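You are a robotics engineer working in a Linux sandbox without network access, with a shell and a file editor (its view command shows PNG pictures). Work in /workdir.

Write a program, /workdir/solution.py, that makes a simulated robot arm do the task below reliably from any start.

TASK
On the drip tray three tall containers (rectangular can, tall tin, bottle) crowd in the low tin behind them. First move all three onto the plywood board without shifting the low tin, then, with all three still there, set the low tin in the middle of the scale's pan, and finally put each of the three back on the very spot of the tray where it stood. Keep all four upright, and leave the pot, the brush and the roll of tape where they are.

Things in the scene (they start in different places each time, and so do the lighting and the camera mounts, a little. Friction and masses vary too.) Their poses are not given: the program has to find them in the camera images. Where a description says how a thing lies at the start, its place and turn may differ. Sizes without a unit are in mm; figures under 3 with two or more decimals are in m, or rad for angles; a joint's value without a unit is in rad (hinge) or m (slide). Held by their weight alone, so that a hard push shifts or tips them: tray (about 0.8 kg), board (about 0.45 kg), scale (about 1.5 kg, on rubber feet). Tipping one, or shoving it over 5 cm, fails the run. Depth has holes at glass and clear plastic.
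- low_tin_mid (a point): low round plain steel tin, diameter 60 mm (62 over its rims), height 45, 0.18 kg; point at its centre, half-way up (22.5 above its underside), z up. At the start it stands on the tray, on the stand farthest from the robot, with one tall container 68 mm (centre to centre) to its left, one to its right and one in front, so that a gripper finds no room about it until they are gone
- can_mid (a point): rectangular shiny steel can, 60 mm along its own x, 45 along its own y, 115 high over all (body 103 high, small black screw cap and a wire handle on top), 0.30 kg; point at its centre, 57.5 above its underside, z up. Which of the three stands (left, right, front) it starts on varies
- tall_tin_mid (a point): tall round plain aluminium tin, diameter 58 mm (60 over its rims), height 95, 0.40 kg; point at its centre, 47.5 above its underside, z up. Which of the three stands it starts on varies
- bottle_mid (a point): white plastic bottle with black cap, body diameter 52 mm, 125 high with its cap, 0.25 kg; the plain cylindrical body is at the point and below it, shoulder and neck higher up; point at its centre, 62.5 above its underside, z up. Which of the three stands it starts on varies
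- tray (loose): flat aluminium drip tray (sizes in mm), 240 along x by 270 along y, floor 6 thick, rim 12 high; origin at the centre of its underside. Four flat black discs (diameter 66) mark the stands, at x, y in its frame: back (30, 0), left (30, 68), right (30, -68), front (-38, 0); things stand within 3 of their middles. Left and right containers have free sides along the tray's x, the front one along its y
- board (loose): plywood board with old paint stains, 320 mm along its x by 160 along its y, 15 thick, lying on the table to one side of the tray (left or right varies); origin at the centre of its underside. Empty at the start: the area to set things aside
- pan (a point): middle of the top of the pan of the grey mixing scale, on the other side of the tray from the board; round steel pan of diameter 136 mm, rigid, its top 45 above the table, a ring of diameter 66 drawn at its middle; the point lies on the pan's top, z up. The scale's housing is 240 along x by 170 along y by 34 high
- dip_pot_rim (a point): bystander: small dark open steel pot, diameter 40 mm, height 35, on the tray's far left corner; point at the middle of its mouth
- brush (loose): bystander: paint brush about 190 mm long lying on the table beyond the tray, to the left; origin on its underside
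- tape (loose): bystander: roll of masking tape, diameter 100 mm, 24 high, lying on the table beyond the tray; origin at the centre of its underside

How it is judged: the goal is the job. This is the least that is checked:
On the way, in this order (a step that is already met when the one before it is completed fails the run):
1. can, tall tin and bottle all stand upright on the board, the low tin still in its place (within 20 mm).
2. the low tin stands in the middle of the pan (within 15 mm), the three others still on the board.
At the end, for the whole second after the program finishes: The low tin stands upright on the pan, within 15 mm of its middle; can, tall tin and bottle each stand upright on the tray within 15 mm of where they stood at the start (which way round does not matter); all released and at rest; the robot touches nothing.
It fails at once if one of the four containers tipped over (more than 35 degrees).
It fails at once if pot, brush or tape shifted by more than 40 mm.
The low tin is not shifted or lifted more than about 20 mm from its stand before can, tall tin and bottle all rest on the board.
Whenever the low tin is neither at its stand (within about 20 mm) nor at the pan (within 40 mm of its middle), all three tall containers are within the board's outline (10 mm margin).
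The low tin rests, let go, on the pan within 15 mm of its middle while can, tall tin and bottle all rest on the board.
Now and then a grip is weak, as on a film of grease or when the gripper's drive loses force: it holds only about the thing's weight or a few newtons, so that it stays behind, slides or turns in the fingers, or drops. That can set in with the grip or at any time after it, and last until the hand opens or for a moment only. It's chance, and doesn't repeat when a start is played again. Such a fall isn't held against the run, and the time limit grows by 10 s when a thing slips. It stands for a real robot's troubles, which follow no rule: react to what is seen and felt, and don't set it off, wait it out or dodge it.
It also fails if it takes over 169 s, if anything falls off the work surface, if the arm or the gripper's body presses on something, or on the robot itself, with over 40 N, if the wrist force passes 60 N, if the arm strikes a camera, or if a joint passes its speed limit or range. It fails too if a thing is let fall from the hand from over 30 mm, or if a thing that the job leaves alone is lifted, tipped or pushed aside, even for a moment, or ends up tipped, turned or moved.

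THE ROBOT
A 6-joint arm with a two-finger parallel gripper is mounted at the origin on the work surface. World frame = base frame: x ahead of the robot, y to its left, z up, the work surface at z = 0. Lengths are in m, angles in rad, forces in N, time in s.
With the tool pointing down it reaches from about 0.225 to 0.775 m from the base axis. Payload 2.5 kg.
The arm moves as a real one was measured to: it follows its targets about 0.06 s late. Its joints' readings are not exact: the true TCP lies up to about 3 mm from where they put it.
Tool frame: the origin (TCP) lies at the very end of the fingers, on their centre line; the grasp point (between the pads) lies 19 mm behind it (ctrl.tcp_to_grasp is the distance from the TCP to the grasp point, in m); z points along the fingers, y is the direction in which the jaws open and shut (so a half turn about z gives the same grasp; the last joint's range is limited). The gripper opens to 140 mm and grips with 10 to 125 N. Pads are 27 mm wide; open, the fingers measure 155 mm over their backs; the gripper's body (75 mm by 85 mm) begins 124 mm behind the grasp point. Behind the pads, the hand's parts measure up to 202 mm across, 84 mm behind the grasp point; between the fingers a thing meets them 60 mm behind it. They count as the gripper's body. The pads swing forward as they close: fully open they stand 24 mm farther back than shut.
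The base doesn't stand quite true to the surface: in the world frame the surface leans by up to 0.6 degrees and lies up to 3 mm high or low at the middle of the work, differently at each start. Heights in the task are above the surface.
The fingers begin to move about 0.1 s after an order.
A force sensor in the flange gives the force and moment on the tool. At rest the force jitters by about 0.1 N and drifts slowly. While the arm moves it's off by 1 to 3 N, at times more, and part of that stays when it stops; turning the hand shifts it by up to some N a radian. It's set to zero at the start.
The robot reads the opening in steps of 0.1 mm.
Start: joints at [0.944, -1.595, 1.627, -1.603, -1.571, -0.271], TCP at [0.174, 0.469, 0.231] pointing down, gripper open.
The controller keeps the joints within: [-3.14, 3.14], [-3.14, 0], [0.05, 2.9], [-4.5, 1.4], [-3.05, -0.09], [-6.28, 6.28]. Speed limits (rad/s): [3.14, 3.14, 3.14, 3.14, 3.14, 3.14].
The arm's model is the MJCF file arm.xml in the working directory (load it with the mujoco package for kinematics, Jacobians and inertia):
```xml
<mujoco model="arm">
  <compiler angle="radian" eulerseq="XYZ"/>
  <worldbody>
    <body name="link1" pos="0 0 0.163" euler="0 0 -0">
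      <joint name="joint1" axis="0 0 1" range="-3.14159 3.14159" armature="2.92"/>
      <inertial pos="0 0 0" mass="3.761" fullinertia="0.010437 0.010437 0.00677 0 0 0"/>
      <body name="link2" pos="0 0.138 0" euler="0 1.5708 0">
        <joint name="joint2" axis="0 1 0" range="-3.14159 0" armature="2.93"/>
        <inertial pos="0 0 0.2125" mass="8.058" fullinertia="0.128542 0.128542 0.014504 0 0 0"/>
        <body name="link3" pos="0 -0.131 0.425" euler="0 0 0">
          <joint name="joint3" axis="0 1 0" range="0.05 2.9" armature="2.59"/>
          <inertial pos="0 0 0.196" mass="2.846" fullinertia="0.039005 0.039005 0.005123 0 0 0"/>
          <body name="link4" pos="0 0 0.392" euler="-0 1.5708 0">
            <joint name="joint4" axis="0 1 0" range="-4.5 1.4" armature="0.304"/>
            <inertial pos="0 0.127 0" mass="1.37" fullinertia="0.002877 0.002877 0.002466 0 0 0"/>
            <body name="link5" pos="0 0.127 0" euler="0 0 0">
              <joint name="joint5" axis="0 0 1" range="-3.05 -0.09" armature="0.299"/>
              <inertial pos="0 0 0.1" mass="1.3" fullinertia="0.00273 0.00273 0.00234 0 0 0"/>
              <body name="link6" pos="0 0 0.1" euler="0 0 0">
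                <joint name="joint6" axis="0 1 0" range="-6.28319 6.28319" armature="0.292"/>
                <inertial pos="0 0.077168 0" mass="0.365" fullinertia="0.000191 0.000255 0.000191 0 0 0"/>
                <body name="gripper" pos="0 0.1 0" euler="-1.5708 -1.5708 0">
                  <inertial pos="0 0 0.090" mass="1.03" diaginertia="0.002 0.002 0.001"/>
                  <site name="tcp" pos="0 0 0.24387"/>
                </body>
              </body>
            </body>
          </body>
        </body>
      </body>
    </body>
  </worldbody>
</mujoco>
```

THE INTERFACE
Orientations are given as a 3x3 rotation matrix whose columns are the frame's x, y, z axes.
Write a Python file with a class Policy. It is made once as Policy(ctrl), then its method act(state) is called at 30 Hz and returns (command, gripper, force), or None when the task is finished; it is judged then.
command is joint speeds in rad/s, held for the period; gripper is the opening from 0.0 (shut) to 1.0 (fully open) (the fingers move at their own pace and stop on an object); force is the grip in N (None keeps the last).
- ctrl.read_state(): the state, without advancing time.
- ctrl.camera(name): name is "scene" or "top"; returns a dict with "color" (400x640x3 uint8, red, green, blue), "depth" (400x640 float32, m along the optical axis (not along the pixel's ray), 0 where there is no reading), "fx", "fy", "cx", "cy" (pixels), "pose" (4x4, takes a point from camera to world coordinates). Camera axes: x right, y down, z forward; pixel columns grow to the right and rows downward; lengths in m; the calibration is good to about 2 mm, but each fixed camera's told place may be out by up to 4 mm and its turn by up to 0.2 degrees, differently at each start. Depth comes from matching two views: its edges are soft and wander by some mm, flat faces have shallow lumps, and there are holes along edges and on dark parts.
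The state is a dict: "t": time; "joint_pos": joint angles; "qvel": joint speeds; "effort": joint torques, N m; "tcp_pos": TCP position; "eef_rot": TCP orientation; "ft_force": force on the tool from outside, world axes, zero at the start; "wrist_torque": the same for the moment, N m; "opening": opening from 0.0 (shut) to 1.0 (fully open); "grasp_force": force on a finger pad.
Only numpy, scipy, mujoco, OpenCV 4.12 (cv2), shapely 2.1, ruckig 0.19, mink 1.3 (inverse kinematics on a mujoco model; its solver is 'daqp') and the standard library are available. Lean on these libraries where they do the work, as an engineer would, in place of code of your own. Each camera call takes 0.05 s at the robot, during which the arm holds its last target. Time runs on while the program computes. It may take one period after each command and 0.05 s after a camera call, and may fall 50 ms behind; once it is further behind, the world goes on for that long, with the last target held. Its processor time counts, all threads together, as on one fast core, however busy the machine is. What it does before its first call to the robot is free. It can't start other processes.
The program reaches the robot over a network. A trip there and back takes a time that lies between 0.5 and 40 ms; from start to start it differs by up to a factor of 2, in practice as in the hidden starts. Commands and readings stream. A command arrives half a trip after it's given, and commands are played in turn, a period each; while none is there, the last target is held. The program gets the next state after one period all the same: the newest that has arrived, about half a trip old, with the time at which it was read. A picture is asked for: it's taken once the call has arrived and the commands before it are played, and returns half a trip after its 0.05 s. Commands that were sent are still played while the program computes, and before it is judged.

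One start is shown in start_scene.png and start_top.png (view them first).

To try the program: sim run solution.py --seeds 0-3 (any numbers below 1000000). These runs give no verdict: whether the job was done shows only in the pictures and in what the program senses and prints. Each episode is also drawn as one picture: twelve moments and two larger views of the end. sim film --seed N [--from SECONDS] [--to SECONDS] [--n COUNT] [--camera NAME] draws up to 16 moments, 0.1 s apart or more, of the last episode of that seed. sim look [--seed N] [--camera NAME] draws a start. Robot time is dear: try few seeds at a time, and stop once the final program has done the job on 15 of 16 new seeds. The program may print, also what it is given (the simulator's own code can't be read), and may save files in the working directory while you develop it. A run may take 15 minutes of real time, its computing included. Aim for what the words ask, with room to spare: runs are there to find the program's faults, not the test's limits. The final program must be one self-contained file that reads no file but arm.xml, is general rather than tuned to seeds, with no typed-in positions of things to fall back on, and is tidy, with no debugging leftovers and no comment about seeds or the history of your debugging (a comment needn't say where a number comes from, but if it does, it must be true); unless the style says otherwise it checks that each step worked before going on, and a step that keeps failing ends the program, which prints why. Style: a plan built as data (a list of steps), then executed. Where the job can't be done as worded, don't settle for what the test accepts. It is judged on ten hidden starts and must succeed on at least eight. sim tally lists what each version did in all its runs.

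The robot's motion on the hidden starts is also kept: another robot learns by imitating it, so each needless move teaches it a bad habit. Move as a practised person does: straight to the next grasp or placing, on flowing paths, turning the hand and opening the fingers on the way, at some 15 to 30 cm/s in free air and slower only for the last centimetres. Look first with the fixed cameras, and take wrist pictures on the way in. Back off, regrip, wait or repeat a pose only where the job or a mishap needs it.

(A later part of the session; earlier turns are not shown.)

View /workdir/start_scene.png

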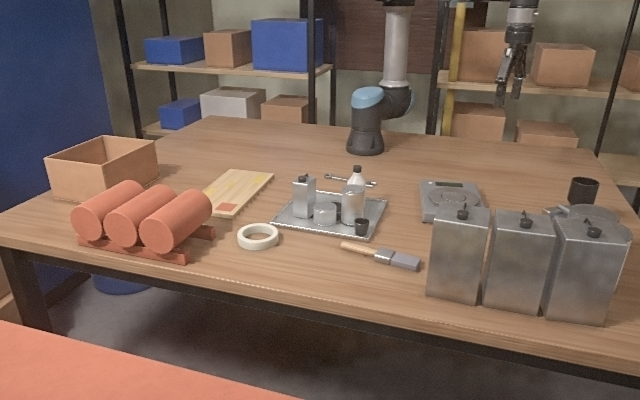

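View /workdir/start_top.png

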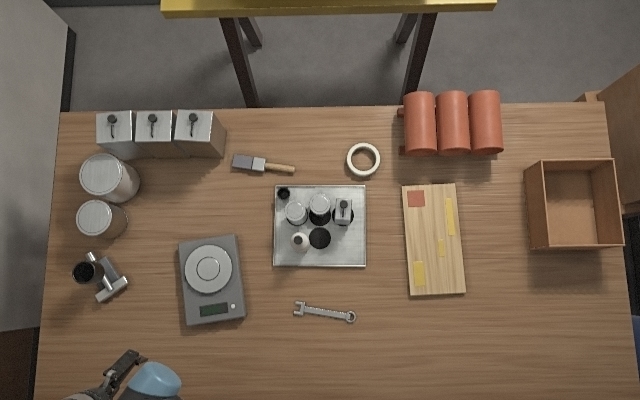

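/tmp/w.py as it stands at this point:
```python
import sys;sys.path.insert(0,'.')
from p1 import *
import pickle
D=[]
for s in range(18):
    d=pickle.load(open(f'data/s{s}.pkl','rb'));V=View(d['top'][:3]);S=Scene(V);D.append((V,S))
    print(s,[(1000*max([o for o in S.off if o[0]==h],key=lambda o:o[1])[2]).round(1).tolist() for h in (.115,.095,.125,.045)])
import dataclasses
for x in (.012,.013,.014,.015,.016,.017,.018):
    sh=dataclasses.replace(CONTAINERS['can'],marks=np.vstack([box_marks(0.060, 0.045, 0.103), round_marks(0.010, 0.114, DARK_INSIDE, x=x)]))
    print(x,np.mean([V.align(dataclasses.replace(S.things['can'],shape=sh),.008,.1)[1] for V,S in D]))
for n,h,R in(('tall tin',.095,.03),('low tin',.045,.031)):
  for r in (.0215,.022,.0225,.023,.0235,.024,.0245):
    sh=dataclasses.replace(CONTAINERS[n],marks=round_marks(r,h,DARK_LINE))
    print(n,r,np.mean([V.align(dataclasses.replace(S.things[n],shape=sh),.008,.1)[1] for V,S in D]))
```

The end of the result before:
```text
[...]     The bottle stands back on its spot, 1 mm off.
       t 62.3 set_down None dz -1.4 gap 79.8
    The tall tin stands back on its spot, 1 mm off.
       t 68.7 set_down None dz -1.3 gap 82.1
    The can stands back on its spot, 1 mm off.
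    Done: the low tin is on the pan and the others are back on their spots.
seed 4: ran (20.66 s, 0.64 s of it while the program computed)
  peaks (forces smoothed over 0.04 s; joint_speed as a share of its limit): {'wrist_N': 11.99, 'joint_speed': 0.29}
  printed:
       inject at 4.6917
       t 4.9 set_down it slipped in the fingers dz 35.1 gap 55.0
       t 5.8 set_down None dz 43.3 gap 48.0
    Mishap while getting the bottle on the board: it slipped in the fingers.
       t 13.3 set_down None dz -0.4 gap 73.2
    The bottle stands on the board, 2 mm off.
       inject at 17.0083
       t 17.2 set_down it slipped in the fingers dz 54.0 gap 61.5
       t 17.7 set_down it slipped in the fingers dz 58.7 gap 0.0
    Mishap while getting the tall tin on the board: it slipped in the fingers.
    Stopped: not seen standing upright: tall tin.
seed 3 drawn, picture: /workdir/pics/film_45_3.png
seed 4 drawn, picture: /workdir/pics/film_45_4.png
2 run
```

```bash
cd /workdir; cat solution.py | head -330; awk 'length>120' solution.py
```

```bash
cd /workdir; tail -n +331 solution.py
```

```text
"""Clear three tall containers onto the board, set the low tin on the scale, put the three back.

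The overhead camera finds things by their height and fixes them by their outlines. The job is a
list of steps, each a pick and a place that is checked by touch and by sight.
Units are m, rad, N and s. Heights are above the work surface.
"""
import collections
import itertools
from dataclasses import dataclass, replace

import cv2
import mujoco
import numpy as np
import ruckig
import shapely
from scipy import ndimage, optimize
from scipy.spatial.transform import Rotation

cv2.setNumThreads(1)


class Failure(Exception):
    """The job cannot go on."""


class Mishap(Exception):
    """A step went wrong and may be tried again."""


# ---------------------------------------------------------------- shapes

EDGE, DARK_INSIDE, DARK_LINE = range(3)    # kinds of mark


def unit(angle):
    return np.stack([np.cos(angle), np.sin(angle)], -1)


def turned(points, yaw):
    """Turn points (..., 2) about the origin; yaw broadcasts against their leading axes."""
    c, s = np.cos(yaw), np.sin(yaw)
    x, y = points[..., 0], points[..., 1]
    return np.stack([c * x - s * y, s * x + c * y], -1)


def steps(span, step):
    """Multiples of step from -span to span."""
    return np.arange(-round(span / step), round(span / step) + 1) * step


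def circle(radius, x=0.0, count=32):
    return radius * unit(np.arange(count) * 2 * np.pi / count) + (x, 0.0)


def corners(length, width):
    return np.array([(1, 1), (-1, 1), (-1, -1), (1, -1)]) * (length / 2, width / 2)


def marks(points, across, height, kind):
    """Rows x, y, across x, across y, height, kind: what to expect across a line through the points."""
    across = np.broadcast_to(across, points.shape)
    return np.c_[points, across, np.full(len(points), height), np.full(len(points), kind)]


def round_marks(radius, height, kind, x=0.0):
    count = 64 if kind == DARK_LINE else 32
    return marks(circle(radius, x, count), circle(0.003 if kind == DARK_LINE else 0.002, 0, count), height, kind)


def box_marks(length, width, height):
    box = corners(length, width)
    return np.vstack([marks(np.linspace(a, b, 12)[1:-1], 0.002 * (a + b) / np.linalg.norm(a + b), height, EDGE)
                      for a, b in zip(box, np.roll(box, -1, 0))])


@dataclass(frozen=True, eq=False)
class Shape:
    outline: np.ndarray          # footprint in the thing's own frame
    height: float
    marks: np.ndarray            # what it shows from above, see marks()
    is_round: bool = True
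    profile: tuple = ()          # (radius, height that the depth image shows there)
    grip_height: float = 0.0     # of the grasp point above its underside

    @property
    def radius(self):
        return np.linalg.norm(self.outline, axis=1).max()


CONTAINERS = {
    "can": Shape(corners(0.060, 0.045), 0.115,
                 np.vstack([box_marks(0.060, 0.045, 0.103), round_marks(0.010, 0.114, DARK_INSIDE, x=0.0145),
                            marks(np.linspace((-0.021, 0), (-0.001, 0), 16), (0, 0.005), 0.112, DARK_LINE)]),
                 False, ((0.005, 0.105), (0.012, 0.104), (0.019, 0.098)), 0.068),
    "tall tin": Shape(circle(0.030), 0.095,
                      np.vstack([round_marks(0.030, 0.095, EDGE), round_marks(0.0223, 0.095, DARK_LINE)]),
                      True, ((0.005, 0.095), (0.012, 0.095), (0.019, 0.092)), 0.062),
    "bottle": Shape(circle(0.026), 0.125, round_marks(0.012, 0.124, DARK_INSIDE),
                    True, ((0.005, 0.116), (0.012, 0.104), (0.019, 0.084)), 0.072),
    "low tin": Shape(circle(0.031), 0.045,
                     np.vstack([round_marks(0.031, 0.045, EDGE), round_marks(0.0237, 0.045, DARK_LINE)]),
                     True, ((0.005, 0.045), (0.012, 0.045), (0.019, 0.044)), 0.030),
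}
TRAY = Shape(corners(0.240, 0.270), 0.012, box_marks(0.240, 0.270, 0.012), False)
BOARD = Shape(corners(0.320, 0.160), 0.015, box_marks(0.320, 0.160, 0.015), False)
SCALE = Shape(corners(0.240, 0.170), 0.034, box_marks(0.240, 0.170, 0.034), False)
PAN = Shape(circle(0.068), 0.045, np.vstack([round_marks(0.068, 0.045, EDGE), round_marks(0.033, 0.045, DARK_LINE)]))
POT = Shape(circle(0.020), 0.035, round_marks(0.020, 0.035, DARK_INSIDE))
TRAY_FLOOR = 0.006


@dataclass(frozen=True, eq=False)
class Thing:
    """A shape standing somewhere; base is the height of its underside."""
    shape: Shape
    xy: np.ndarray
    yaw: float = 0.0
    base: float = 0.0

    @property
    def top(self):
        return self.base + self.shape.height

    @property
    def footprint(self):
        return shapely.Polygon(self.xy + turned(self.shape.outline, self.yaw))

    def width(self, direction):
        return np.ptp(turned(self.shape.outline, self.yaw) @ unit(direction))


# ---------------------------------------------------------------- seeing

WORK_X, WORK_Y = (0.15, 0.85), (-0.75, 0.75)    # the part of the surface that is searched


class View:
    """Averaged overhead pictures, with each pixel's place (xy) and height above the surface."""

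    def __init__(self, frames, plane=None):
        f = frames[0]
        self.color = np.mean([g["color"] for g in frames], 0, dtype=np.float32) + 8
        self.brightness = np.log(self.color @ np.ones(3, np.float32))
        depths = np.array([g["depth"] for g in frames])
        readings = (depths > 0).sum(0)
        depth = np.where(readings > 0, depths.sum(0) / np.maximum(readings, 1), np.nan)
        v, u = np.indices(depth.shape)
        rays = np.stack([(u - f["cx"]) / f["fx"], (v - f["cy"]) / f["fy"], np.ones(u.shape)], -1)
        points = (rays * depth[..., None]) @ f["pose"][:3, :3].T + f["pose"][:3, 3]
        self.plane = self._fit_plane(points[::3, ::3]) if plane is None else plane
        self.xy = points[..., :2]
        self.height = (points[..., 2] - self.xy @ self.plane[:2] - self.plane[2]).astype(np.float32)
        intrinsics = np.array([[f["fx"], 0, f["cx"]], [0, f["fy"], f["cy"]], [0, 0, 1]])
        self.projection = intrinsics @ np.linalg.inv(f["pose"])[:3]

    @staticmethod
    def _fit_plane(points):
        """The surface as z = a x + b y + c."""
        x, y, z = points.reshape(-1, 3).T
        near = (abs(z) < 0.03) & (x > WORK_X[0]) & (np.hypot(x, y) < WORK_X[1])
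        terms, z = np.c_[x, y, np.ones(len(x))][near], z[near]
        plane = np.array([0, 0, np.median(z)])
        for tolerance in (0.012, 0.008, 0.005, 0.004, 0.004):
            inliers = abs(terms @ plane - z) < tolerance
            plane = np.linalg.lstsq(terms[inliers], z[inliers], rcond=None)[0]
        return plane

    def pixels(self, xy, height):
        z = height + xy @ self.plane[:2] + self.plane[2]
        p = np.concatenate([xy, z[..., None]], -1) @ self.projection[:, :3].T + self.projection[:, 3]
        return (p[..., :2] / p[..., 2:]).astype(np.float32)

    @staticmethod
    def sample(image, pixels):
        return cv2.remap(image, pixels, None, cv2.INTER_LINEAR, borderMode=cv2.BORDER_REPLICATE)

    def hides(self, thing):
        """Whether the arm is between the camera and the thing's top."""
        around = thing.xy + np.vstack([circle(r) for r in (0.015, 0.030, 0.045)])
        heights = self.sample(self.height, self.pixels(around[None], thing.top))
        return np.mean(heights > thing.top + 0.06) > 0.02 or np.mean(np.isnan(heights)) > 0.6

    def align(self, thing, reach, turn):
        """Shift and turn a thing, within the given bounds, until its marks fit. Gives a score too."""
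        points, across, height, kind = np.split(thing.shape.marks, [2, 4, 5], axis=1)
        height, kind = height.ravel() + thing.base, kind.ravel()
        xy, yaw, span = thing.xy, thing.yaw, reach
        turn = 0.0 if thing.shape.is_round else turn
        turn_step = 0.005 / np.abs(thing.shape.outline).max()
        for step in (0.0016, 0.0004):
            shifts = np.stack(np.meshgrid(*[steps(span, step)] * 2), -1).reshape(-1, 2)
            yaws = yaw + steps(turn, turn_step)
            slide = self.pixels(xy + shifts, thing.top) - self.pixels(xy, thing.top)
            inner, middle, outer = (
                self.sample(self.brightness,
                            (self.pixels(xy + turned(points + side * across, yaws[:, None]), height)[:, None]
                             + slide[:, None]).reshape(-1, len(points), 2))
                for side in (-1, 0, 1))
            change = np.where(kind == EDGE, abs(outer - inner),
                              np.where(kind == DARK_INSIDE, outer - inner, 3 * (np.minimum(inner, outer) - middle)))
            scores = (change / (abs(change) + 0.1)).mean(1).reshape(len(yaws), -1)
            scores -= 0.05 * np.sum((xy + shifts - thing.xy) ** 2, 1) / reach ** 2
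            i, j = np.unravel_index(scores.argmax(), scores.shape)
            xy, yaw = xy + shifts[j], yaws[i]
            span, turn, turn_step = step, min(turn, turn_step), turn_step / 4
        return Thing(thing.shape, xy, yaw, thing.base), float(scores.max())

    def find_flat(self, name, shape, evidence):
        """Find a large flat shape, given an image that is near 1 on it and near 0 beside it."""
        cell, border = 0.006, 0.018
        grid = np.stack(np.meshgrid(np.arange(*WORK_X, cell), np.arange(*WORK_Y, cell), indexing="ij"), -1)
        chart = self.sample(np.nan_to_num(evidence).astype(np.float32), self.pixels(grid, shape.height))
        half = np.abs(shape.outline).max(0)
        cells = int(np.linalg.norm(half + border) / cell) + 1
        local = np.moveaxis(np.mgrid[-cells:cells + 1, -cells:cells + 1], 0, -1) * cell
        best = (-np.inf,)
        for yaw in [0.0] if shape.is_round else np.radians(np.arange(-90, 90, 4)):
            outside = (np.linalg.norm(local, axis=-1) - half[0] if shape.is_round
                       else (abs(turned(local, -yaw)) - half).max(-1))
            inner, rim = outside < 0, (outside >= 0) & (outside < border)
            fit = cv2.filter2D(chart, -1, inner / inner.sum() - rim / rim.sum(), borderType=cv2.BORDER_CONSTANT)
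            if fit.max() > best[0]:
                best = (fit.max(), grid.reshape(-1, 2)[fit.argmax()], yaw)
        if best[0] < 0.3:
            raise Failure(f"the {name} is not to be seen")
        return self.align(Thing(shape, *best[1:]), 0.010, 0.06)[0]

    def at_height(self, height, spread):
        return np.exp(-((self.height - height) / spread) ** 2)


class Scene:
    """Where everything is, in the overhead camera's coordinates."""

    def __init__(self, view):
        warmth = 1 - view.color[..., 2] / view.color[..., 0]
        table_warmth = np.median(warmth[abs(view.height) < 0.003])
        bare_metal = np.clip(1.5 - 1.5 * warmth / table_warmth, 0, 1) * (view.height < 0.02)
        self.tray = view.find_flat("tray", TRAY, bare_metal)
        self.board = view.find_flat("board", BOARD, view.at_height(BOARD.height, 0.008))
        self.scale = view.find_flat("scale", SCALE, view.at_height((SCALE.height + PAN.height) / 2, 0.014))
        on_scale = shapely.contains_xy(self.scale.footprint, view.xy[..., 0], view.xy[..., 1])
        self.pan = view.find_flat("pan", PAN, on_scale * np.clip(
            (view.height - SCALE.height) / (PAN.height - SCALE.height), 0, 1))
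        corner = self.tray.xy + turned(TRAY.outline[0] - 0.030, self.tray.yaw)
        self.pot = view.align(Thing(POT, corner, base=TRAY_FLOOR), 0.014, 0)[0]
        self.things = self.find(view, list(CONTAINERS), self.tray.footprint)
        tall = view.xy[view.height > 0.06]
        self.clutter = tall[~shapely.contains_xy(self.tray.footprint, *tall.T)]

    def support(self, xy):
        """Height of whatever a container would stand on."""
        height = np.zeros(xy.shape[:-1])
        for thing, level in ((self.tray, TRAY_FLOOR), (self.board, BOARD.height),
                             (self.scale, SCALE.height), (self.pan, PAN.height)):
            height[shapely.contains_xy(thing.footprint, xy[..., 0], xy[..., 1])] = level
        return height

    def flat_spot(self, xy, radius, others):
        """The nearest place where a thing of this radius can stand, clear of edges and of the others."""
        spots = xy + np.stack(np.meshgrid(*[steps(0.12, 0.008)] * 2), -1).reshape(-1, 2)
        flat = np.ptp(self.support(spots[:, None] + circle(radius + 0.010, count=12)), axis=1) == 0
        crowd = shapely.union_all([other.footprint for other in others])
        free = ~shapely.dwithin(shapely.points(spots), crowd, radius + 0.004)
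        return spots[np.argmin(np.linalg.norm(spots - xy, axis=1) + ~(flat & free))]

    def find(self, view, names, region):
        """Those of the named containers that are seen standing upright in the region."""
        inside = shapely.contains_xy(region.buffer(0.04), view.xy[..., 0], view.xy[..., 1])
        rise = np.zeros(inside.shape)
        rise[inside] = view.height[inside] - self.support(view.xy[inside])
        spots, core = [], cv2.getStructuringElement(cv2.MORPH_ELLIPSE, (9, 9))
        for low, high in ((0.032, 0.058), (0.072, 0.140)):
            blobs, count = ndimage.label(ndimage.binary_opening(
                ndimage.binary_closing((rise > low) & (rise < high)), core))
            spots += [np.nanmean(view.xy[blobs == i + 1], 0) for i in range(count)]
        spots = [xy for xy in spots if shapely.contains_xy(region, *xy)]
        fits = [[self._fit(view, CONTAINERS[name], xy) for xy in spots] for name in names]
        scores = np.array([[score for _, score in row] for row in fits]).reshape(len(names), -1)
        return {names[i]: fits[i][j][0]
                for i, j in zip(*optimize.linear_sum_assignment(np.maximum(scores, 0), maximize=True))
                if scores[i, j] > 0}

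    def _fit(self, view, shape, xy):
        """Fit a container to a spot. The score is positive if heights and marks bear it out."""
        base = float(self.support(xy))
        rings = np.array([xy + circle(radius) for radius, _ in shape.profile])
        expected = base + np.array([height for _, height in shape.profile])
        seen = view.sample(view.height, view.pixels(rings, expected[:, None]))
        misfit = np.abs(np.ma.median(np.ma.masked_invalid(seen), 1) - expected).filled(0.01).mean()
        if misfit > 0.015:
            return None, -1.0
        thing, score = view.align(Thing(shape, xy, base=base), 0.010, np.pi)
        return thing, score + 0.1 - misfit / 0.03


# ---------------------------------------------------------------- paths
# A pose is (x, y, height, jaw): the TCP of the downward hand, and the heading of its jaws' travel.

PERIOD = 1 / 30
MAX_OPENING = 0.140
JAW_GAP = 0.015                  # between each open pad and the thing
FINGER_THICKNESS, FINGER_WIDTH = 0.020, 0.032
PAD_BEHIND_TCP = 0.019
REACH = (0.27, 0.745)
TURN_RATE = 1.4
CREEP = 0.015                    # speed at which a thing is set down
CREEP_GAP = 0.004                # begins this far above the expected contact
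CRUISE_MARGIN = 0.008            # a path's level stretch is this far above the lowest allowed
PLUMB = 0.003                    # this near to its ends, a path counts as vertical
# Limits on speed, acceleration and jerk. A load is lowered slowly, as one that has slid touches early.
RISE = (0.20, 1.0, 8.0)
EMPTY = {"across": (0.29, 0.9, 6.0), "down": (0.15, 0.6, 6.0), "end speed": 0.0}
LOADED = {"across": (0.22, 0.8, 6.0), "down": (0.08, 0.6, 6.0), "end speed": CREEP}


def profile(distance, limits, end_speed=0.0):
    """Distance covered after each period of a jerk-limited move."""
    if distance < 1e-4:
        return np.array([distance])
    move, trajectory = ruckig.InputParameter(1), ruckig.Trajectory(1)
    move.current_position, move.target_position, move.target_velocity = [0.0], [distance], [end_speed]
    move.max_velocity, move.max_acceleration, move.max_jerk = ([limit] for limit in limits)
    ruckig.Ruckig(1).calculate(move, trajectory)
    times = np.arange(0, trajectory.duration + PERIOD, PERIOD)
    return np.array([trajectory.at_time(min(t, trajectory.duration))[0][0]
                     + end_speed * max(t - trajectory.duration, 0) for t in times])


def arc(start, goal, bulge=(0.0, 0.0), count=48):
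```

```text
    """Points of a parabola whose control point lies off the chord's middle by bulge."""
    s = np.linspace(0, 1, count)[:, None]
    return (1 - s) * start + s * goal + 2 * s * (1 - s) * np.asarray(bulge)


def length(line):
    return np.linalg.norm(np.diff(line, axis=0), axis=1).sum()


def way_round(start, goal, radius, obstacles):
    """The shortest gentle arc on which a load passes beside the obstacles, else the straight line."""
    bulges = itertools.product(steps(0.20, 0.04), repeat=2)
    lines = sorted((arc(start, goal, bulge) for bulge in bulges), key=length)
    lines = [line for line in lines if length(line) < 1.25 * length(lines[0]) + 1e-6]
    strings, clear = shapely.linestrings(lines), np.ones(len(lines), bool)
    for thing in obstacles:
        at_ends = thing.footprint.distance(shapely.MultiPoint([start, goal]))
        clear &= shapely.distance(strings, thing.footprint) > min(radius + 0.015, at_ends - 0.001)
    return lines[clear.argmax()]


def hand_outline(xy, jaw, opening):
    """What the fingers, and the space between them, cover; for one pose or for many."""
    box = corners(opening + 2 * FINGER_THICKNESS, FINGER_WIDTH)
    return shapely.polygons(np.asarray(xy)[..., None, :] + turned(box, np.asarray(jaw)[..., None]))


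def timed_path(start, goal, line, lowest_at, pace):
    """Poses, one a period, that rise, follow the line and sink, overlapping as far as is safe.

    lowest_at(xy, jaw) gives the lowest allowed height at each of many places.
    """
    run = np.r_[0, np.cumsum(np.linalg.norm(np.diff(line, axis=0), axis=1))]
    turn = goal[3] - start[3]
    span = max(run[-1], abs(turn) * pace["across"][0] / TURN_RATE, 1e-6)
    share = profile(span, pace["across"]) / span
    xy = np.c_[np.interp(share * run[-1], run, line[:, 0]), np.interp(share * run[-1], run, line[:, 1])]
    jaw = start[3] + share * turn
    lowest = np.where(np.minimum(share, 1 - share) * span < PLUMB, -np.inf, lowest_at(xy, jaw))
    cruise = max(lowest.max() + CRUISE_MARGIN, start[2], goal[2])
    up = start[2] + profile(cruise - start[2], RISE)
    down = profile(cruise - goal[2], pace["down"], pace["end speed"])

    def delayed(series, delay, count):
        return series[np.clip(np.arange(count) - delay, 0, len(series) - 1)]

    leave = next(d for d in itertools.count() if np.all(delayed(up, -d, len(lowest)) >= lowest))
    for sink in itertools.count(max(0, leave + len(lowest) - len(down))):
        count = max(len(up), sink + len(down))
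        height = delayed(up, 0, count) - delayed(down, sink, count)
        if np.all(height >= delayed(lowest, leave, count)):
            return np.c_[delayed(xy, leave, count), height, delayed(jaw, leave, count)]


# ---------------------------------------------------------------- the arm

GRIP_FORCE = 16.0
CLOSING_SPEED = 0.10
BUMP_FORCE = 9.0
TOUCH_FORCE = 4.0                # while creeping


class Arm:
    """Turns poses into commands. Its generators yield one command a period."""

    def __init__(self):
        self.model = mujoco.MjModel.from_xml_path("arm.xml")
        self.data = mujoco.MjData(self.model)
        self.state = self.joints = self.pose = self.surface = None
        self.opening = MAX_OPENING
        self.forces = collections.deque(maxlen=10)

    def sense(self, state):
        self.state = state
        self.forces.append(state["ft_force"])

    def start(self, surface):
        """surface(xy) is the world z of the work surface."""
        self.surface, self.joints = surface, self.state["joint_pos"].copy()
        tcp, jaws = self.state["tcp_pos"], self.state["eef_rot"][:, 1]
        self.pose = np.r_[tcp[:2], tcp[2] - surface(tcp[:2]), np.arctan2(jaws[1], jaws[0])]

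    @property
    def gap(self):
        return self.state["opening"] * MAX_OPENING

    @property
    def recent_force(self):
        """What a contact is measured against, since the sensor drifts as the hand turns."""
        return np.median(self.forces, 0)

    def bumped(self):
        """Whether something pushes the hand up or sideways."""
        x, y, z = self.forces[-1] - self.recent_force
        return np.linalg.norm([x, y, max(z, 0)]) > BUMP_FORCE

    def grips_firmly(self):
        return self.state["grasp_force"] > 0.7 * GRIP_FORCE

    def solve(self, pose):
        """Joint angles for a pose, by Newton steps from the last ones."""
        position = np.r_[pose[:2], pose[2] + self.surface(pose[:2])]
        y_axis, z_axis = np.r_[unit(pose[3]), 0], np.array([0, 0, -1.0])
        rotation = np.c_[np.cross(y_axis, z_axis), y_axis, z_axis]
        joints, jacobian, tcp = self.joints.copy(), np.zeros((6, 6)), self.data.site("tcp")
        for _ in range(3):
            self.data.qpos[:] = joints
            mujoco.mj_kinematics(self.model, self.data)
            mujoco.mj_comPos(self.model, self.data)
            mujoco.mj_jacSite(self.model, self.data, jacobian[:3], jacobian[3:], tcp.id)
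            twist = Rotation.from_matrix(rotation @ tcp.xmat.reshape(3, 3).T).as_rotvec()
            joints += np.linalg.solve(jacobian, np.r_[position - tcp.xpos, twist])
        return joints

    def command(self, pose):
        speeds = (self.solve(pose) - self.joints) / PERIOD
        if np.abs(speeds).max() > 2.8:
            raise Failure("the path leaves the arm's reach")
        self.joints, self.pose = self.joints + speeds * PERIOD, pose
        return speeds, self.opening / MAX_OPENING, GRIP_FORCE

    def hold(self, seconds, until=lambda: False):
        for _ in range(round(seconds / PERIOD)):
            yield self.command(self.pose)
            if until():
                return

    def follow(self, path, watch):
        """Follow a path until watch() gives a reason to stop, which is returned."""
        for pose in path:
            step = pose - self.pose
            yield self.command(pose)
            if reason := watch():
                if self.bumped():    # the arm lags its target: take back what it has yet to travel
                    shares = (-1.5, -1.0, -0.5)
                else:
                    shares = (0.75, 0.5, 0.25)
                for share in shares:
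                    yield self.command(self.pose + share * step)
                return reason
        return None

    def creep_down(self, level, free_force):
        """Sink slowly until the load is borne from below, or the level is reached."""
        while self.forces[-1][2] < free_force[2] + TOUCH_FORCE and self.pose[2] > level:
            yield self.command(self.pose - (0, 0, CREEP * PERIOD, 0))

    def close(self, width):
        """Close gently on something of about this width, then squeeze."""
        while self.opening > width - 0.004:
            self.opening -= CLOSING_SPEED * PERIOD
            yield self.command(self.pose)
        self.opening = 0.0
        yield self.command(self.pose)

    def release(self):
        self.opening = min(self.gap + 2 * JAW_GAP, MAX_OPENING)
        yield from self.hold(1.0, lambda: self.gap > self.opening - JAW_GAP)
        self.forces.clear()


# ---------------------------------------------------------------- the plan

@dataclass(frozen=True, eq=False)
class Step:
    """Pick up a container and stand it at its goal."""
    name: str
    where: str
    goal: Thing
    tolerance: float

    def is_met(self, thing):
        return np.linalg.norm(thing.xy - self.goal.xy) < self.tolerance


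def board_spots(scene):
    """Three staggered spots on the board, all within reach, the farthest from the robot first."""
    board = scene.board
    inward = np.sign(turned(scene.tray.xy - board.xy, -board.yaw)[1])
    ends = ((0.095, -0.095), (0.080, -0.105), (0.060, -0.112), (0.040, -0.112), (0.112, -0.060))
    layouts = [board.xy + turned(np.c_[np.linspace(far, near, 3), 0.028 * inward * np.array([1, -1, 1])], board.yaw)
               for far, near in ends]
    layouts = [spots for spots in layouts if all(REACH[0] < np.linalg.norm(xy) < REACH[1] for xy in spots)]
    if not layouts:
        raise Failure("the board is out of reach")
    return max(layouts, key=lambda spots: np.linalg.norm(scene.clutter - spots[:, None], axis=-1).min(initial=0.12))


def make_plan(scene):
    """The tall containers go out nearest the board first, and come back in the reverse order."""
    tall = sorted(set(CONTAINERS) - {"low tin"},
                  key=lambda name: np.linalg.norm(scene.things[name].xy - scene.board.xy))
    out = [Step(name, "on the board", replace(scene.things[name], xy=spot, base=BOARD.height), 0.015)
           for name, spot in zip(tall, board_spots(scene))]
    weigh = Step("low tin", "on the pan", Thing(CONTAINERS["low tin"], scene.pan.xy, base=PAN.height), 0.009)
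    back = [Step(name, "back on its spot", scene.things[name], 0.009) for name in reversed(tall)]
    return [*out, weigh, *back]


def nearest_turn(jaw, to):
    """The same grasp, with the hand turned as near as can be to the given heading."""
    return to + (jaw - to + np.pi / 2) % np.pi - np.pi / 2


def grip_level(thing):
    """Height of the TCP when it grips the thing."""
    return thing.base + thing.shape.grip_height - PAD_BEHIND_TCP


def finger_room(thing, jaws, others):
    """For each heading of the jaws, the room that the open fingers leave to the others."""
    hands = [hand_outline(thing.xy, jaw, thing.width(jaw) + 2 * JAW_GAP) for jaw in jaws]
    return np.min([np.maximum(shapely.distance(hands, other.footprint), grip_level(thing) - other.top)
                   for other in others], 0)


def choose_jaws(thing, goal, others, present):
    """Headings of the jaws at the pick and at the place: with room at both, and little turning."""
    if thing.shape.is_round:
        jaws, turn = present + steps(np.pi / 2, np.pi / 36), 0.0
    else:
        jaws = nearest_turn(thing.yaw + np.array([0, np.pi / 2]), present)
        turn = nearest_turn(goal.yaw, thing.yaw) - thing.yaw
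    room = np.minimum(finger_room(thing, jaws, others), finger_room(goal, jaws + turn, others))
    best = np.argmax(np.minimum(room, 0.015) - 0.003 * abs(jaws - present))
    if room[best] <= 0:
        raise Failure("there is no room for the fingers")
    jaw = jaws[best] - np.pi * np.trunc((jaws[best] + np.pi / 2) / 3.5)    # keeps the last joint in range
    return jaw, jaw + turn


def headroom(outlines, obstacles):
    """For each outline, the height at which it clears the obstacles near it."""
    return np.max([np.where(shapely.dwithin(outlines, thing.footprint, 0.012), thing.top + 0.012, 0)
                   for thing in obstacles], 0)


# ---------------------------------------------------------------- the job

ATTEMPTS = 4


class Policy:
    def __init__(self, ctrl):
        self.ctrl, self.arm = ctrl, Arm()
        self.scene = self.plane = None
        self.offset = np.zeros(2)     # where the camera sees a thing, less where the arm finds it
        self.sightings = []           # (direction, the offset measured along it)
        self.unseen = {}              # name -> (step, pose of the hand), for things let go but not yet seen
        self.program = self.run()

    def act(self, state):
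        self.arm.sense(state)
        try:
            return next(self.program, None)
        except Failure as failure:
            print(f"Stopped: {failure}.")
            return None

    def run(self):
        view = self.view(frames=3)
        self.scene, self.plane = Scene(view), view.plane
        if missing := set(CONTAINERS) - set(self.scene.things):
            raise Failure(f"not seen on the tray: {', '.join(sorted(missing))}")
        # The camera gives the surface's lean; its level is known better from the base than from the camera.
        self.arm.start(lambda xy: (xy - self.scene.tray.xy) @ self.plane[:2])
        yield from self.execute(make_plan(self.scene))
        print("Done: the low tin is on the pan and the others are back on their spots.")

    def execute(self, plan):
        """Do the steps in turn. After a mishap, look at everything and redo what is not in place."""
        todo, latest, mishaps = list(plan), {}, collections.Counter()
        while todo:
            step = todo.pop(0)
            latest.pop(step.name, None)
            latest[step.name] = step
            try:
                yield from self.move(step)
                if not todo:
                    yield from self.withdraw([self.scene.things[name] for name in self.unseen])
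                    self.check_placings()
                    if self.unseen:
                        raise Mishap("the arm hides the result")
            except Mishap as mishap:
                print(f"Mishap while getting the {step.name} {step.where}: {mishap}.")
                mishaps[step] += 1
                yield from self.survey()
                todo[:0] = [s for s in latest.values() if s not in todo and not s.is_met(self.scene.things[s.name])]
                if todo and mishaps[step] >= ATTEMPTS:
                    raise Failure(f"could not get the {step.name} {step.where}: {mishap}") from mishap

    # -- looking

    def view(self, frames):
        return View([self.ctrl.camera("top") for _ in range(frames)], self.plane)

    def check_placings(self):
        """Confirm by sight what has been put down; what the arm hides waits for the next look."""
        view = self.view(frames=1) if self.unseen else None
        for name, (step, pose) in list(self.unseen.items()):
            if view.hides(step.goal):
                continue
            del self.unseen[name]
            seen = self.scene.find(view, [name], shapely.Point(step.goal.xy).buffer(0.03)).get(name)
            if seen is None:
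                raise Mishap(f"the {name} is not seen {step.where}")
            self.scene.things[name] = seen
            self.learn_offset(seen, pose)
            print(f"The {name} stands {step.where}, {1000 * np.linalg.norm(seen.xy - step.goal.xy):.0f} mm off.")
            if not step.is_met(seen):
                raise Mishap(f"the {name} is too far from its goal")

    def learn_offset(self, seen, pose):
        """The jaws centred the thing, so along their travel it stands exactly where the hand was."""
        direction = unit(pose[3])
        along = direction @ (seen.xy - pose[:2])
        if abs(along) < 0.015:
            self.sightings.append((direction, along))
            directions, alongs = map(np.array, zip(*self.sightings))
            self.offset = np.linalg.solve(directions.T @ directions + 0.1 * np.eye(2), directions.T @ alongs)

    def survey(self):
        """Take the arm out of the way and find all the containers afresh."""
        scene = self.scene
        yield from self.withdraw(scene.things.values(), clearance=0.165)
        self.unseen.clear()
        area = shapely.union_all([scene.tray.footprint, scene.board.footprint, scene.scale.footprint])
        scene.things = scene.find(self.view(frames=3), list(CONTAINERS), area.convex_hull.buffer(0.05))
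        if missing := set(CONTAINERS) - set(scene.things):
            raise Failure(f"not seen standing upright: {', '.join(sorted(missing))}")

    # -- moving

    def obstacles(self, but=None):
        return [self.scene.pot, *(thing for name, thing in self.scene.things.items() if name != but)]

    def travel(self, goal, opening, clearance=0.06):
        """Take the empty hand over everything to a pose, setting its opening once it is up.

        Returns whether it got there.
        """
        arm, widest = self.arm, max(opening, self.arm.opening)

        def lowest_at(xy, jaws):
            return np.maximum(headroom(hand_outline(xy + self.offset, jaws, widest), self.obstacles()), clearance)

        path = timed_path(arm.pose, goal, arc(arm.pose[:2], goal[:2]), lowest_at, EMPTY)
        for part in np.split(path, [path[:, 2].argmax()]):
            if (yield from arm.follow(part, arm.bumped)):
                return False
            arm.opening = opening
        return True

    def withdraw(self, things, clearance=0.06):
        """Draw the hand up and towards the base until the camera has a view of the things."""
        arm, middle = self.arm, self.scene.tray.xy[1]
        x = max(min(thing.xy[0] for thing in things) - 0.14, REACH[0])
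        y = np.clip(arm.pose[1], middle - 0.1, middle + 0.1)
        if not (yield from self.travel(np.r_[x, y, 0.18, arm.pose[3]], arm.opening, clearance)):
            raise Failure("the hand met something while drawing back")
        yield from arm.hold(0.1)

    def move(self, step):
        thing, others = self.scene.things[step.name], self.obstacles(but=step.name)
        pick_jaw, place_jaw = choose_jaws(thing, step.goal, others, self.arm.pose[3])
        yield from self.pick(thing, pick_jaw)
        yield from self.place(thing, step.goal, place_jaw, others)
        self.scene.things[step.name] = step.goal
        self.unseen[step.name] = (step, self.arm.pose)

    def pick(self, thing, jaw):
        """Grip the thing firmly. The last placing is looked at while the fingers squeeze."""
        arm, width = self.arm, thing.width(jaw)
        if not (yield from self.travel(np.r_[thing.xy - self.offset, grip_level(thing), jaw], width + 2 * JAW_GAP)):
            raise Mishap("the hand met something")
        for _ in range(ATTEMPTS):
            yield from arm.close(width)
            try:
                self.check_placings()
                yield from arm.hold(0.6, arm.grips_firmly)
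                if abs(arm.gap - width) > 0.007:
                    raise Mishap("the fingers did not close on it")
            except Mishap:
                yield from arm.release()
                raise
            if arm.grips_firmly():
                return
            print("The grip is weak: gripping again.")
            yield from arm.release()
        raise Mishap("the grip stays weak")

    def place(self, thing, goal, jaw, others):
        """Carry the thing to its goal and let go."""
        arm, held = self.arm, self.arm.gap
        off_centre = unit(arm.pose[3] + np.pi / 2) @ (thing.xy - self.offset - arm.pose[:2])
        shift = self.offset + off_centre * unit(jaw + np.pi / 2)    # from the hand to the thing as seen
        hang, radius = grip_level(thing) - thing.base, thing.shape.radius
        # At this height a thing that stays behind or drops is out of the fingers, and is not dragged over.
        free_level = max(thing.top, goal.top) - 0.006

        def lowest_at(xy, jaws):
            load = shapely.buffer(shapely.points(xy + shift), radius - 0.008)
            hand = hand_outline(xy + shift, jaws, held)
            return np.maximum(np.maximum(headroom(load, others) + hang + 0.02, headroom(hand, others)), free_level)

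        def slipping():
            return abs(arm.gap - held) > 0.004 or not arm.grips_firmly()

        line = way_round(arm.pose[:2] + shift, goal.xy, radius, others) - shift
        trouble = yield from self.set_down(line, grip_level(goal), jaw, lowest_at, slipping)
        if trouble:
            yield from self.rescue(thing, shift, [line[0], line[-1]], others)
            raise Mishap(trouble)

    def rescue(self, thing, shift, known_spots, others):
        """If the thing is still in the fingers, stand it on flat ground nearby, or failing that right here."""
        arm = self.arm

        def gone():
            return arm.gap < 0.008

        yield from arm.hold(0.2, gone)
        spot = next((xy for xy in known_spots if np.linalg.norm(xy - arm.pose[:2]) < 0.01), None)
        if spot is None:
            spot = self.scene.flat_spot(arm.pose[:2] + shift, thing.shape.radius, others) - shift
        while not gone():
            level = grip_level(replace(thing, base=float(self.scene.support(spot + shift))))
            lowest = arm.pose[2] - CRUISE_MARGIN
            if not (yield from self.set_down(arc(arm.pose[:2], spot), level, arm.pose[3], lambda *_: lowest, gone)):
                return
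            spot = arm.pose[:2]

    def set_down(self, line, level, jaw, lowest_at, slipping):
        """Carry the load along the line, stand it down and let go. Returns what stopped that, if anything.

        level is the height of the TCP at which the load should touch; it touches sooner if it has slid.
        """
        arm = self.arm

        def watch():
            arrived = np.linalg.norm(arm.pose[:2] - line[-1]) < PLUMB
            if arm.bumped():
                return "contact" if arrived else "it met something on the way"
            if slipping() and not (arrived and arm.pose[2] < level + 0.012):
                return "it slipped in the fingers"
            return None

        path = timed_path(arm.pose, np.r_[line[-1], level + CREEP_GAP, jaw], line, lowest_at, LOADED)
        reason = yield from arm.follow(path, watch)
        if reason not in (None, "contact"):
            return reason
        free_force = arm.recent_force
        yield from arm.creep_down(level - 0.007, free_force)
        yield from arm.release()
        return None
```

```bash
cd /workdir; cp solution.py /tmp/old_solution.py; python - <<'E'
s=open('solution.py').read()
s=s.replace('''            blobs, count = ndimage.label(ndimage.binary_opening(
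                ndimage.binary_closing((rise > low) & (rise < high)), core))
            spots += [np.nanmean(view.xy[blobs == i + 1], 0) for i in range(count)]
''','''            mask = ndimage.binary_opening(ndimage.binary_closing((rise > low) & (rise < high)), core)
            spots += view.blob_centres(mask)
''')
s=s.replace('''    def at_height(self''','''    def blob_centres(self, mask):
        """Middles of the container-sized blobs in a mask, even of such as touch each other."""
        inset = cv2.distanceTransform(mask.astype(np.uint8), cv2.DIST_L2, 3)
        mask = mask & np.isfinite(self.height)
        xy, inset, centres = self.xy[mask], inset[mask], []
        while inset.max(initial=0) > 4:
            peak = centre = xy[inset.argmax()]
            for _ in range(3):
                centre = xy[np.linalg.norm(xy - centre, axis=1) < 0.036].mean(0)
            inset[np.linalg.norm(xy - peak, axis=1) < 0.04] = 0
            centres.append(centre)
        return centres

    def at_height(self''')
s=s.replace('free_level = max(thing.top, goal.top) - 0.006','free_level = max(thing.top + 0.002, goal.top - 0.006)')
s=s.replace('REACH = (0.27, 0.745)','REACH = (0.27, 0.765)')
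s=s.replace('''        corner = self.tray.xy + turned(TRAY.outline[0] - 0.030, self.tray.yaw)
        self.pot = view.align(Thing(POT, corner, base=TRAY_FLOOR), 0.014, 0)[0]''','''        far_left_corner = self.tray.xy + turned(TRAY.outline[0] - 0.030, self.tray.yaw)
        self.pot = view.align(Thing(POT, far_left_corner, base=TRAY_FLOOR), 0.016, 0)[0]''')
s=s.replace("dtype=np.float32) + 8\n","dtype=np.float32) + 8    # damps noise in the dark\n")
s=s.replace('''        # The camera gives the surface's lean; its level is known better from the base than from the camera.
''','''        # The camera gives the surface's lean. Its level, within 3 mm of zero, is known better than it is seen.
''')
open('solution.py','w').write(s)
E
cat > /tmp/t.py <<'E'
import sys;sys.path[:0]=['.','/tmp']
import solution as N, old_solution as O, pickle, numpy as np,time
np.set_printoptions(precision=3,suppress=True,linewidth=200)
for s in range(18):
    fr=pickle.load(open(f'data/s{s}.pkl','rb'))['top'][:3]
    a,b=N.Scene(N.View(fr)),O.Scene(O.View(fr))
    sp=N.board_spots(a);T=[t.xy for n,t in a.things.items() if n!='low tin']
    print(s,'diff',np.array([1000*np.linalg.norm(a.things[n].xy-b.things[n].xy) for n in b.things]).round(1),'board',a.board.xy,'far',N.turned(sp[0]-a.board.xy,-a.board.yaw)[0].round(3),'r',np.linalg.norm(sp,axis=1).max().round(3),'clutter',np.linalg.norm(a.clutter-sp[:,None],axis=-1).min().round(3),'pot',N.turned(a.pot.xy-a.tray.xy,-a.tray.yaw),'mind',min(np.linalg.norm(T[i]-T[i-1]) for i in range(3)).round(3),'pan r',np.linalg.norm(a.pan.xy).round(3))
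E
python /tmp/t.py
```

```text
0 diff [0.1 0.  0.  0. ] board [0.468 0.246] far 0.095 r 0.606 clutter 0.126 pot [0.087 0.104] mind 0.097 pan r 0.653
1 diff [0.3 0.  0.  0. ] board [0.573 0.403] far 0.095 r 0.759 clutter 0.123 pot [0.092 0.105] mind 0.103 pan r 0.533
2 diff [0. 0. 0. 0.] board [0.53  0.311] far 0.095 r 0.678 clutter 0.151 pot [0.089 0.104] mind 0.083 pan r 0.494
3 diff [0.8 0.  0.  0. ] board [0.557 0.27 ] far 0.095 r 0.699 clutter 0.155 pot [0.088 0.108] mind 0.105 pan r 0.605
4 diff [1.4 0.  0.  0. ] board [0.584 0.259] far 0.095 r 0.715 clutter 0.146 pot [0.091 0.107] mind 0.09 pan r 0.609
5 diff [0.1 0.  0.  0. ] board [0.508 0.41 ] far 0.095 r 0.721 clutter 0.15 pot [0.09  0.105] mind 0.096 pan r 0.443
6 diff [0.2 0.  0.  0. ] board [0.556 0.372] far 0.095 r 0.729 clutter 0.143 pot [0.092 0.104] mind 0.098 pan r 0.687
7 diff [0.3 0.  0.  0. ] board [ 0.598 -0.329] far 0.06 r 0.724 clutter 0.121 pot [0.086 0.104] mind 0.091 pan r 0.688
8 diff [0. 0. 0. 0.] board [0.494 0.324] far 0.095 r 0.662 clutter 0.122 pot [0.093 0.105] mind 0.112 pan r 0.641
9 diff [0.2 0.  0.  0. ] board [ 0.522 -0.356] far 0.095 r 0.69 clutter 0.175 pot [0.088 0.106] mind 0.095 pan r 0.649
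10 diff [0.1 0.  0.  0. ] board [0.532 0.215] far 0.095 r 0.651 clutter 0.189 pot [0.089 0.107] mind 0.097 pan r 0.687
11 diff [0. 0. 0. 0.] board [ 0.576 -0.384] far 0.08 r 0.753 clutter 0.122 pot [0.094 0.103] mind 0.102 pan r 0.649
12 diff [0. 0. 0. 0.] board [ 0.542 -0.208] far 0.095 r 0.666 clutter 0.147 pot [0.091 0.107] mind 0.102 pan r 0.648
13 diff [0. 0. 0. 0.] board [ 0.446 -0.263] far 0.095 r 0.58 clutter 0.249 pot [0.088 0.106] mind 0.092 pan r 0.668
14 diff [0.1 0.  0.  0. ] board [0.54 0.34] far 0.095 r 0.701 clutter 0.158 pot [0.091 0.107] mind 0.128 pan r 0.648
15 diff [0. 0. 0. 0.] board [ 0.508 -0.206] far 0.095 r 0.633 clutter 0.18 pot [0.089 0.106] mind 0.099 pan r 0.696
16 diff [0.4 0.  0.  0. ] board [ 0.518 -0.269] far 0.095 r 0.656 clutter 0.167 pot [0.092 0.106] mind 0.095 pan r 0.659
17 diff [0. 0. 0. 0.] board [ 0.539 -0.262] far 0.095 r 0.678 clutter 0.14 pot [0.088 0.105] mind 0.089 pan r 0.667
```

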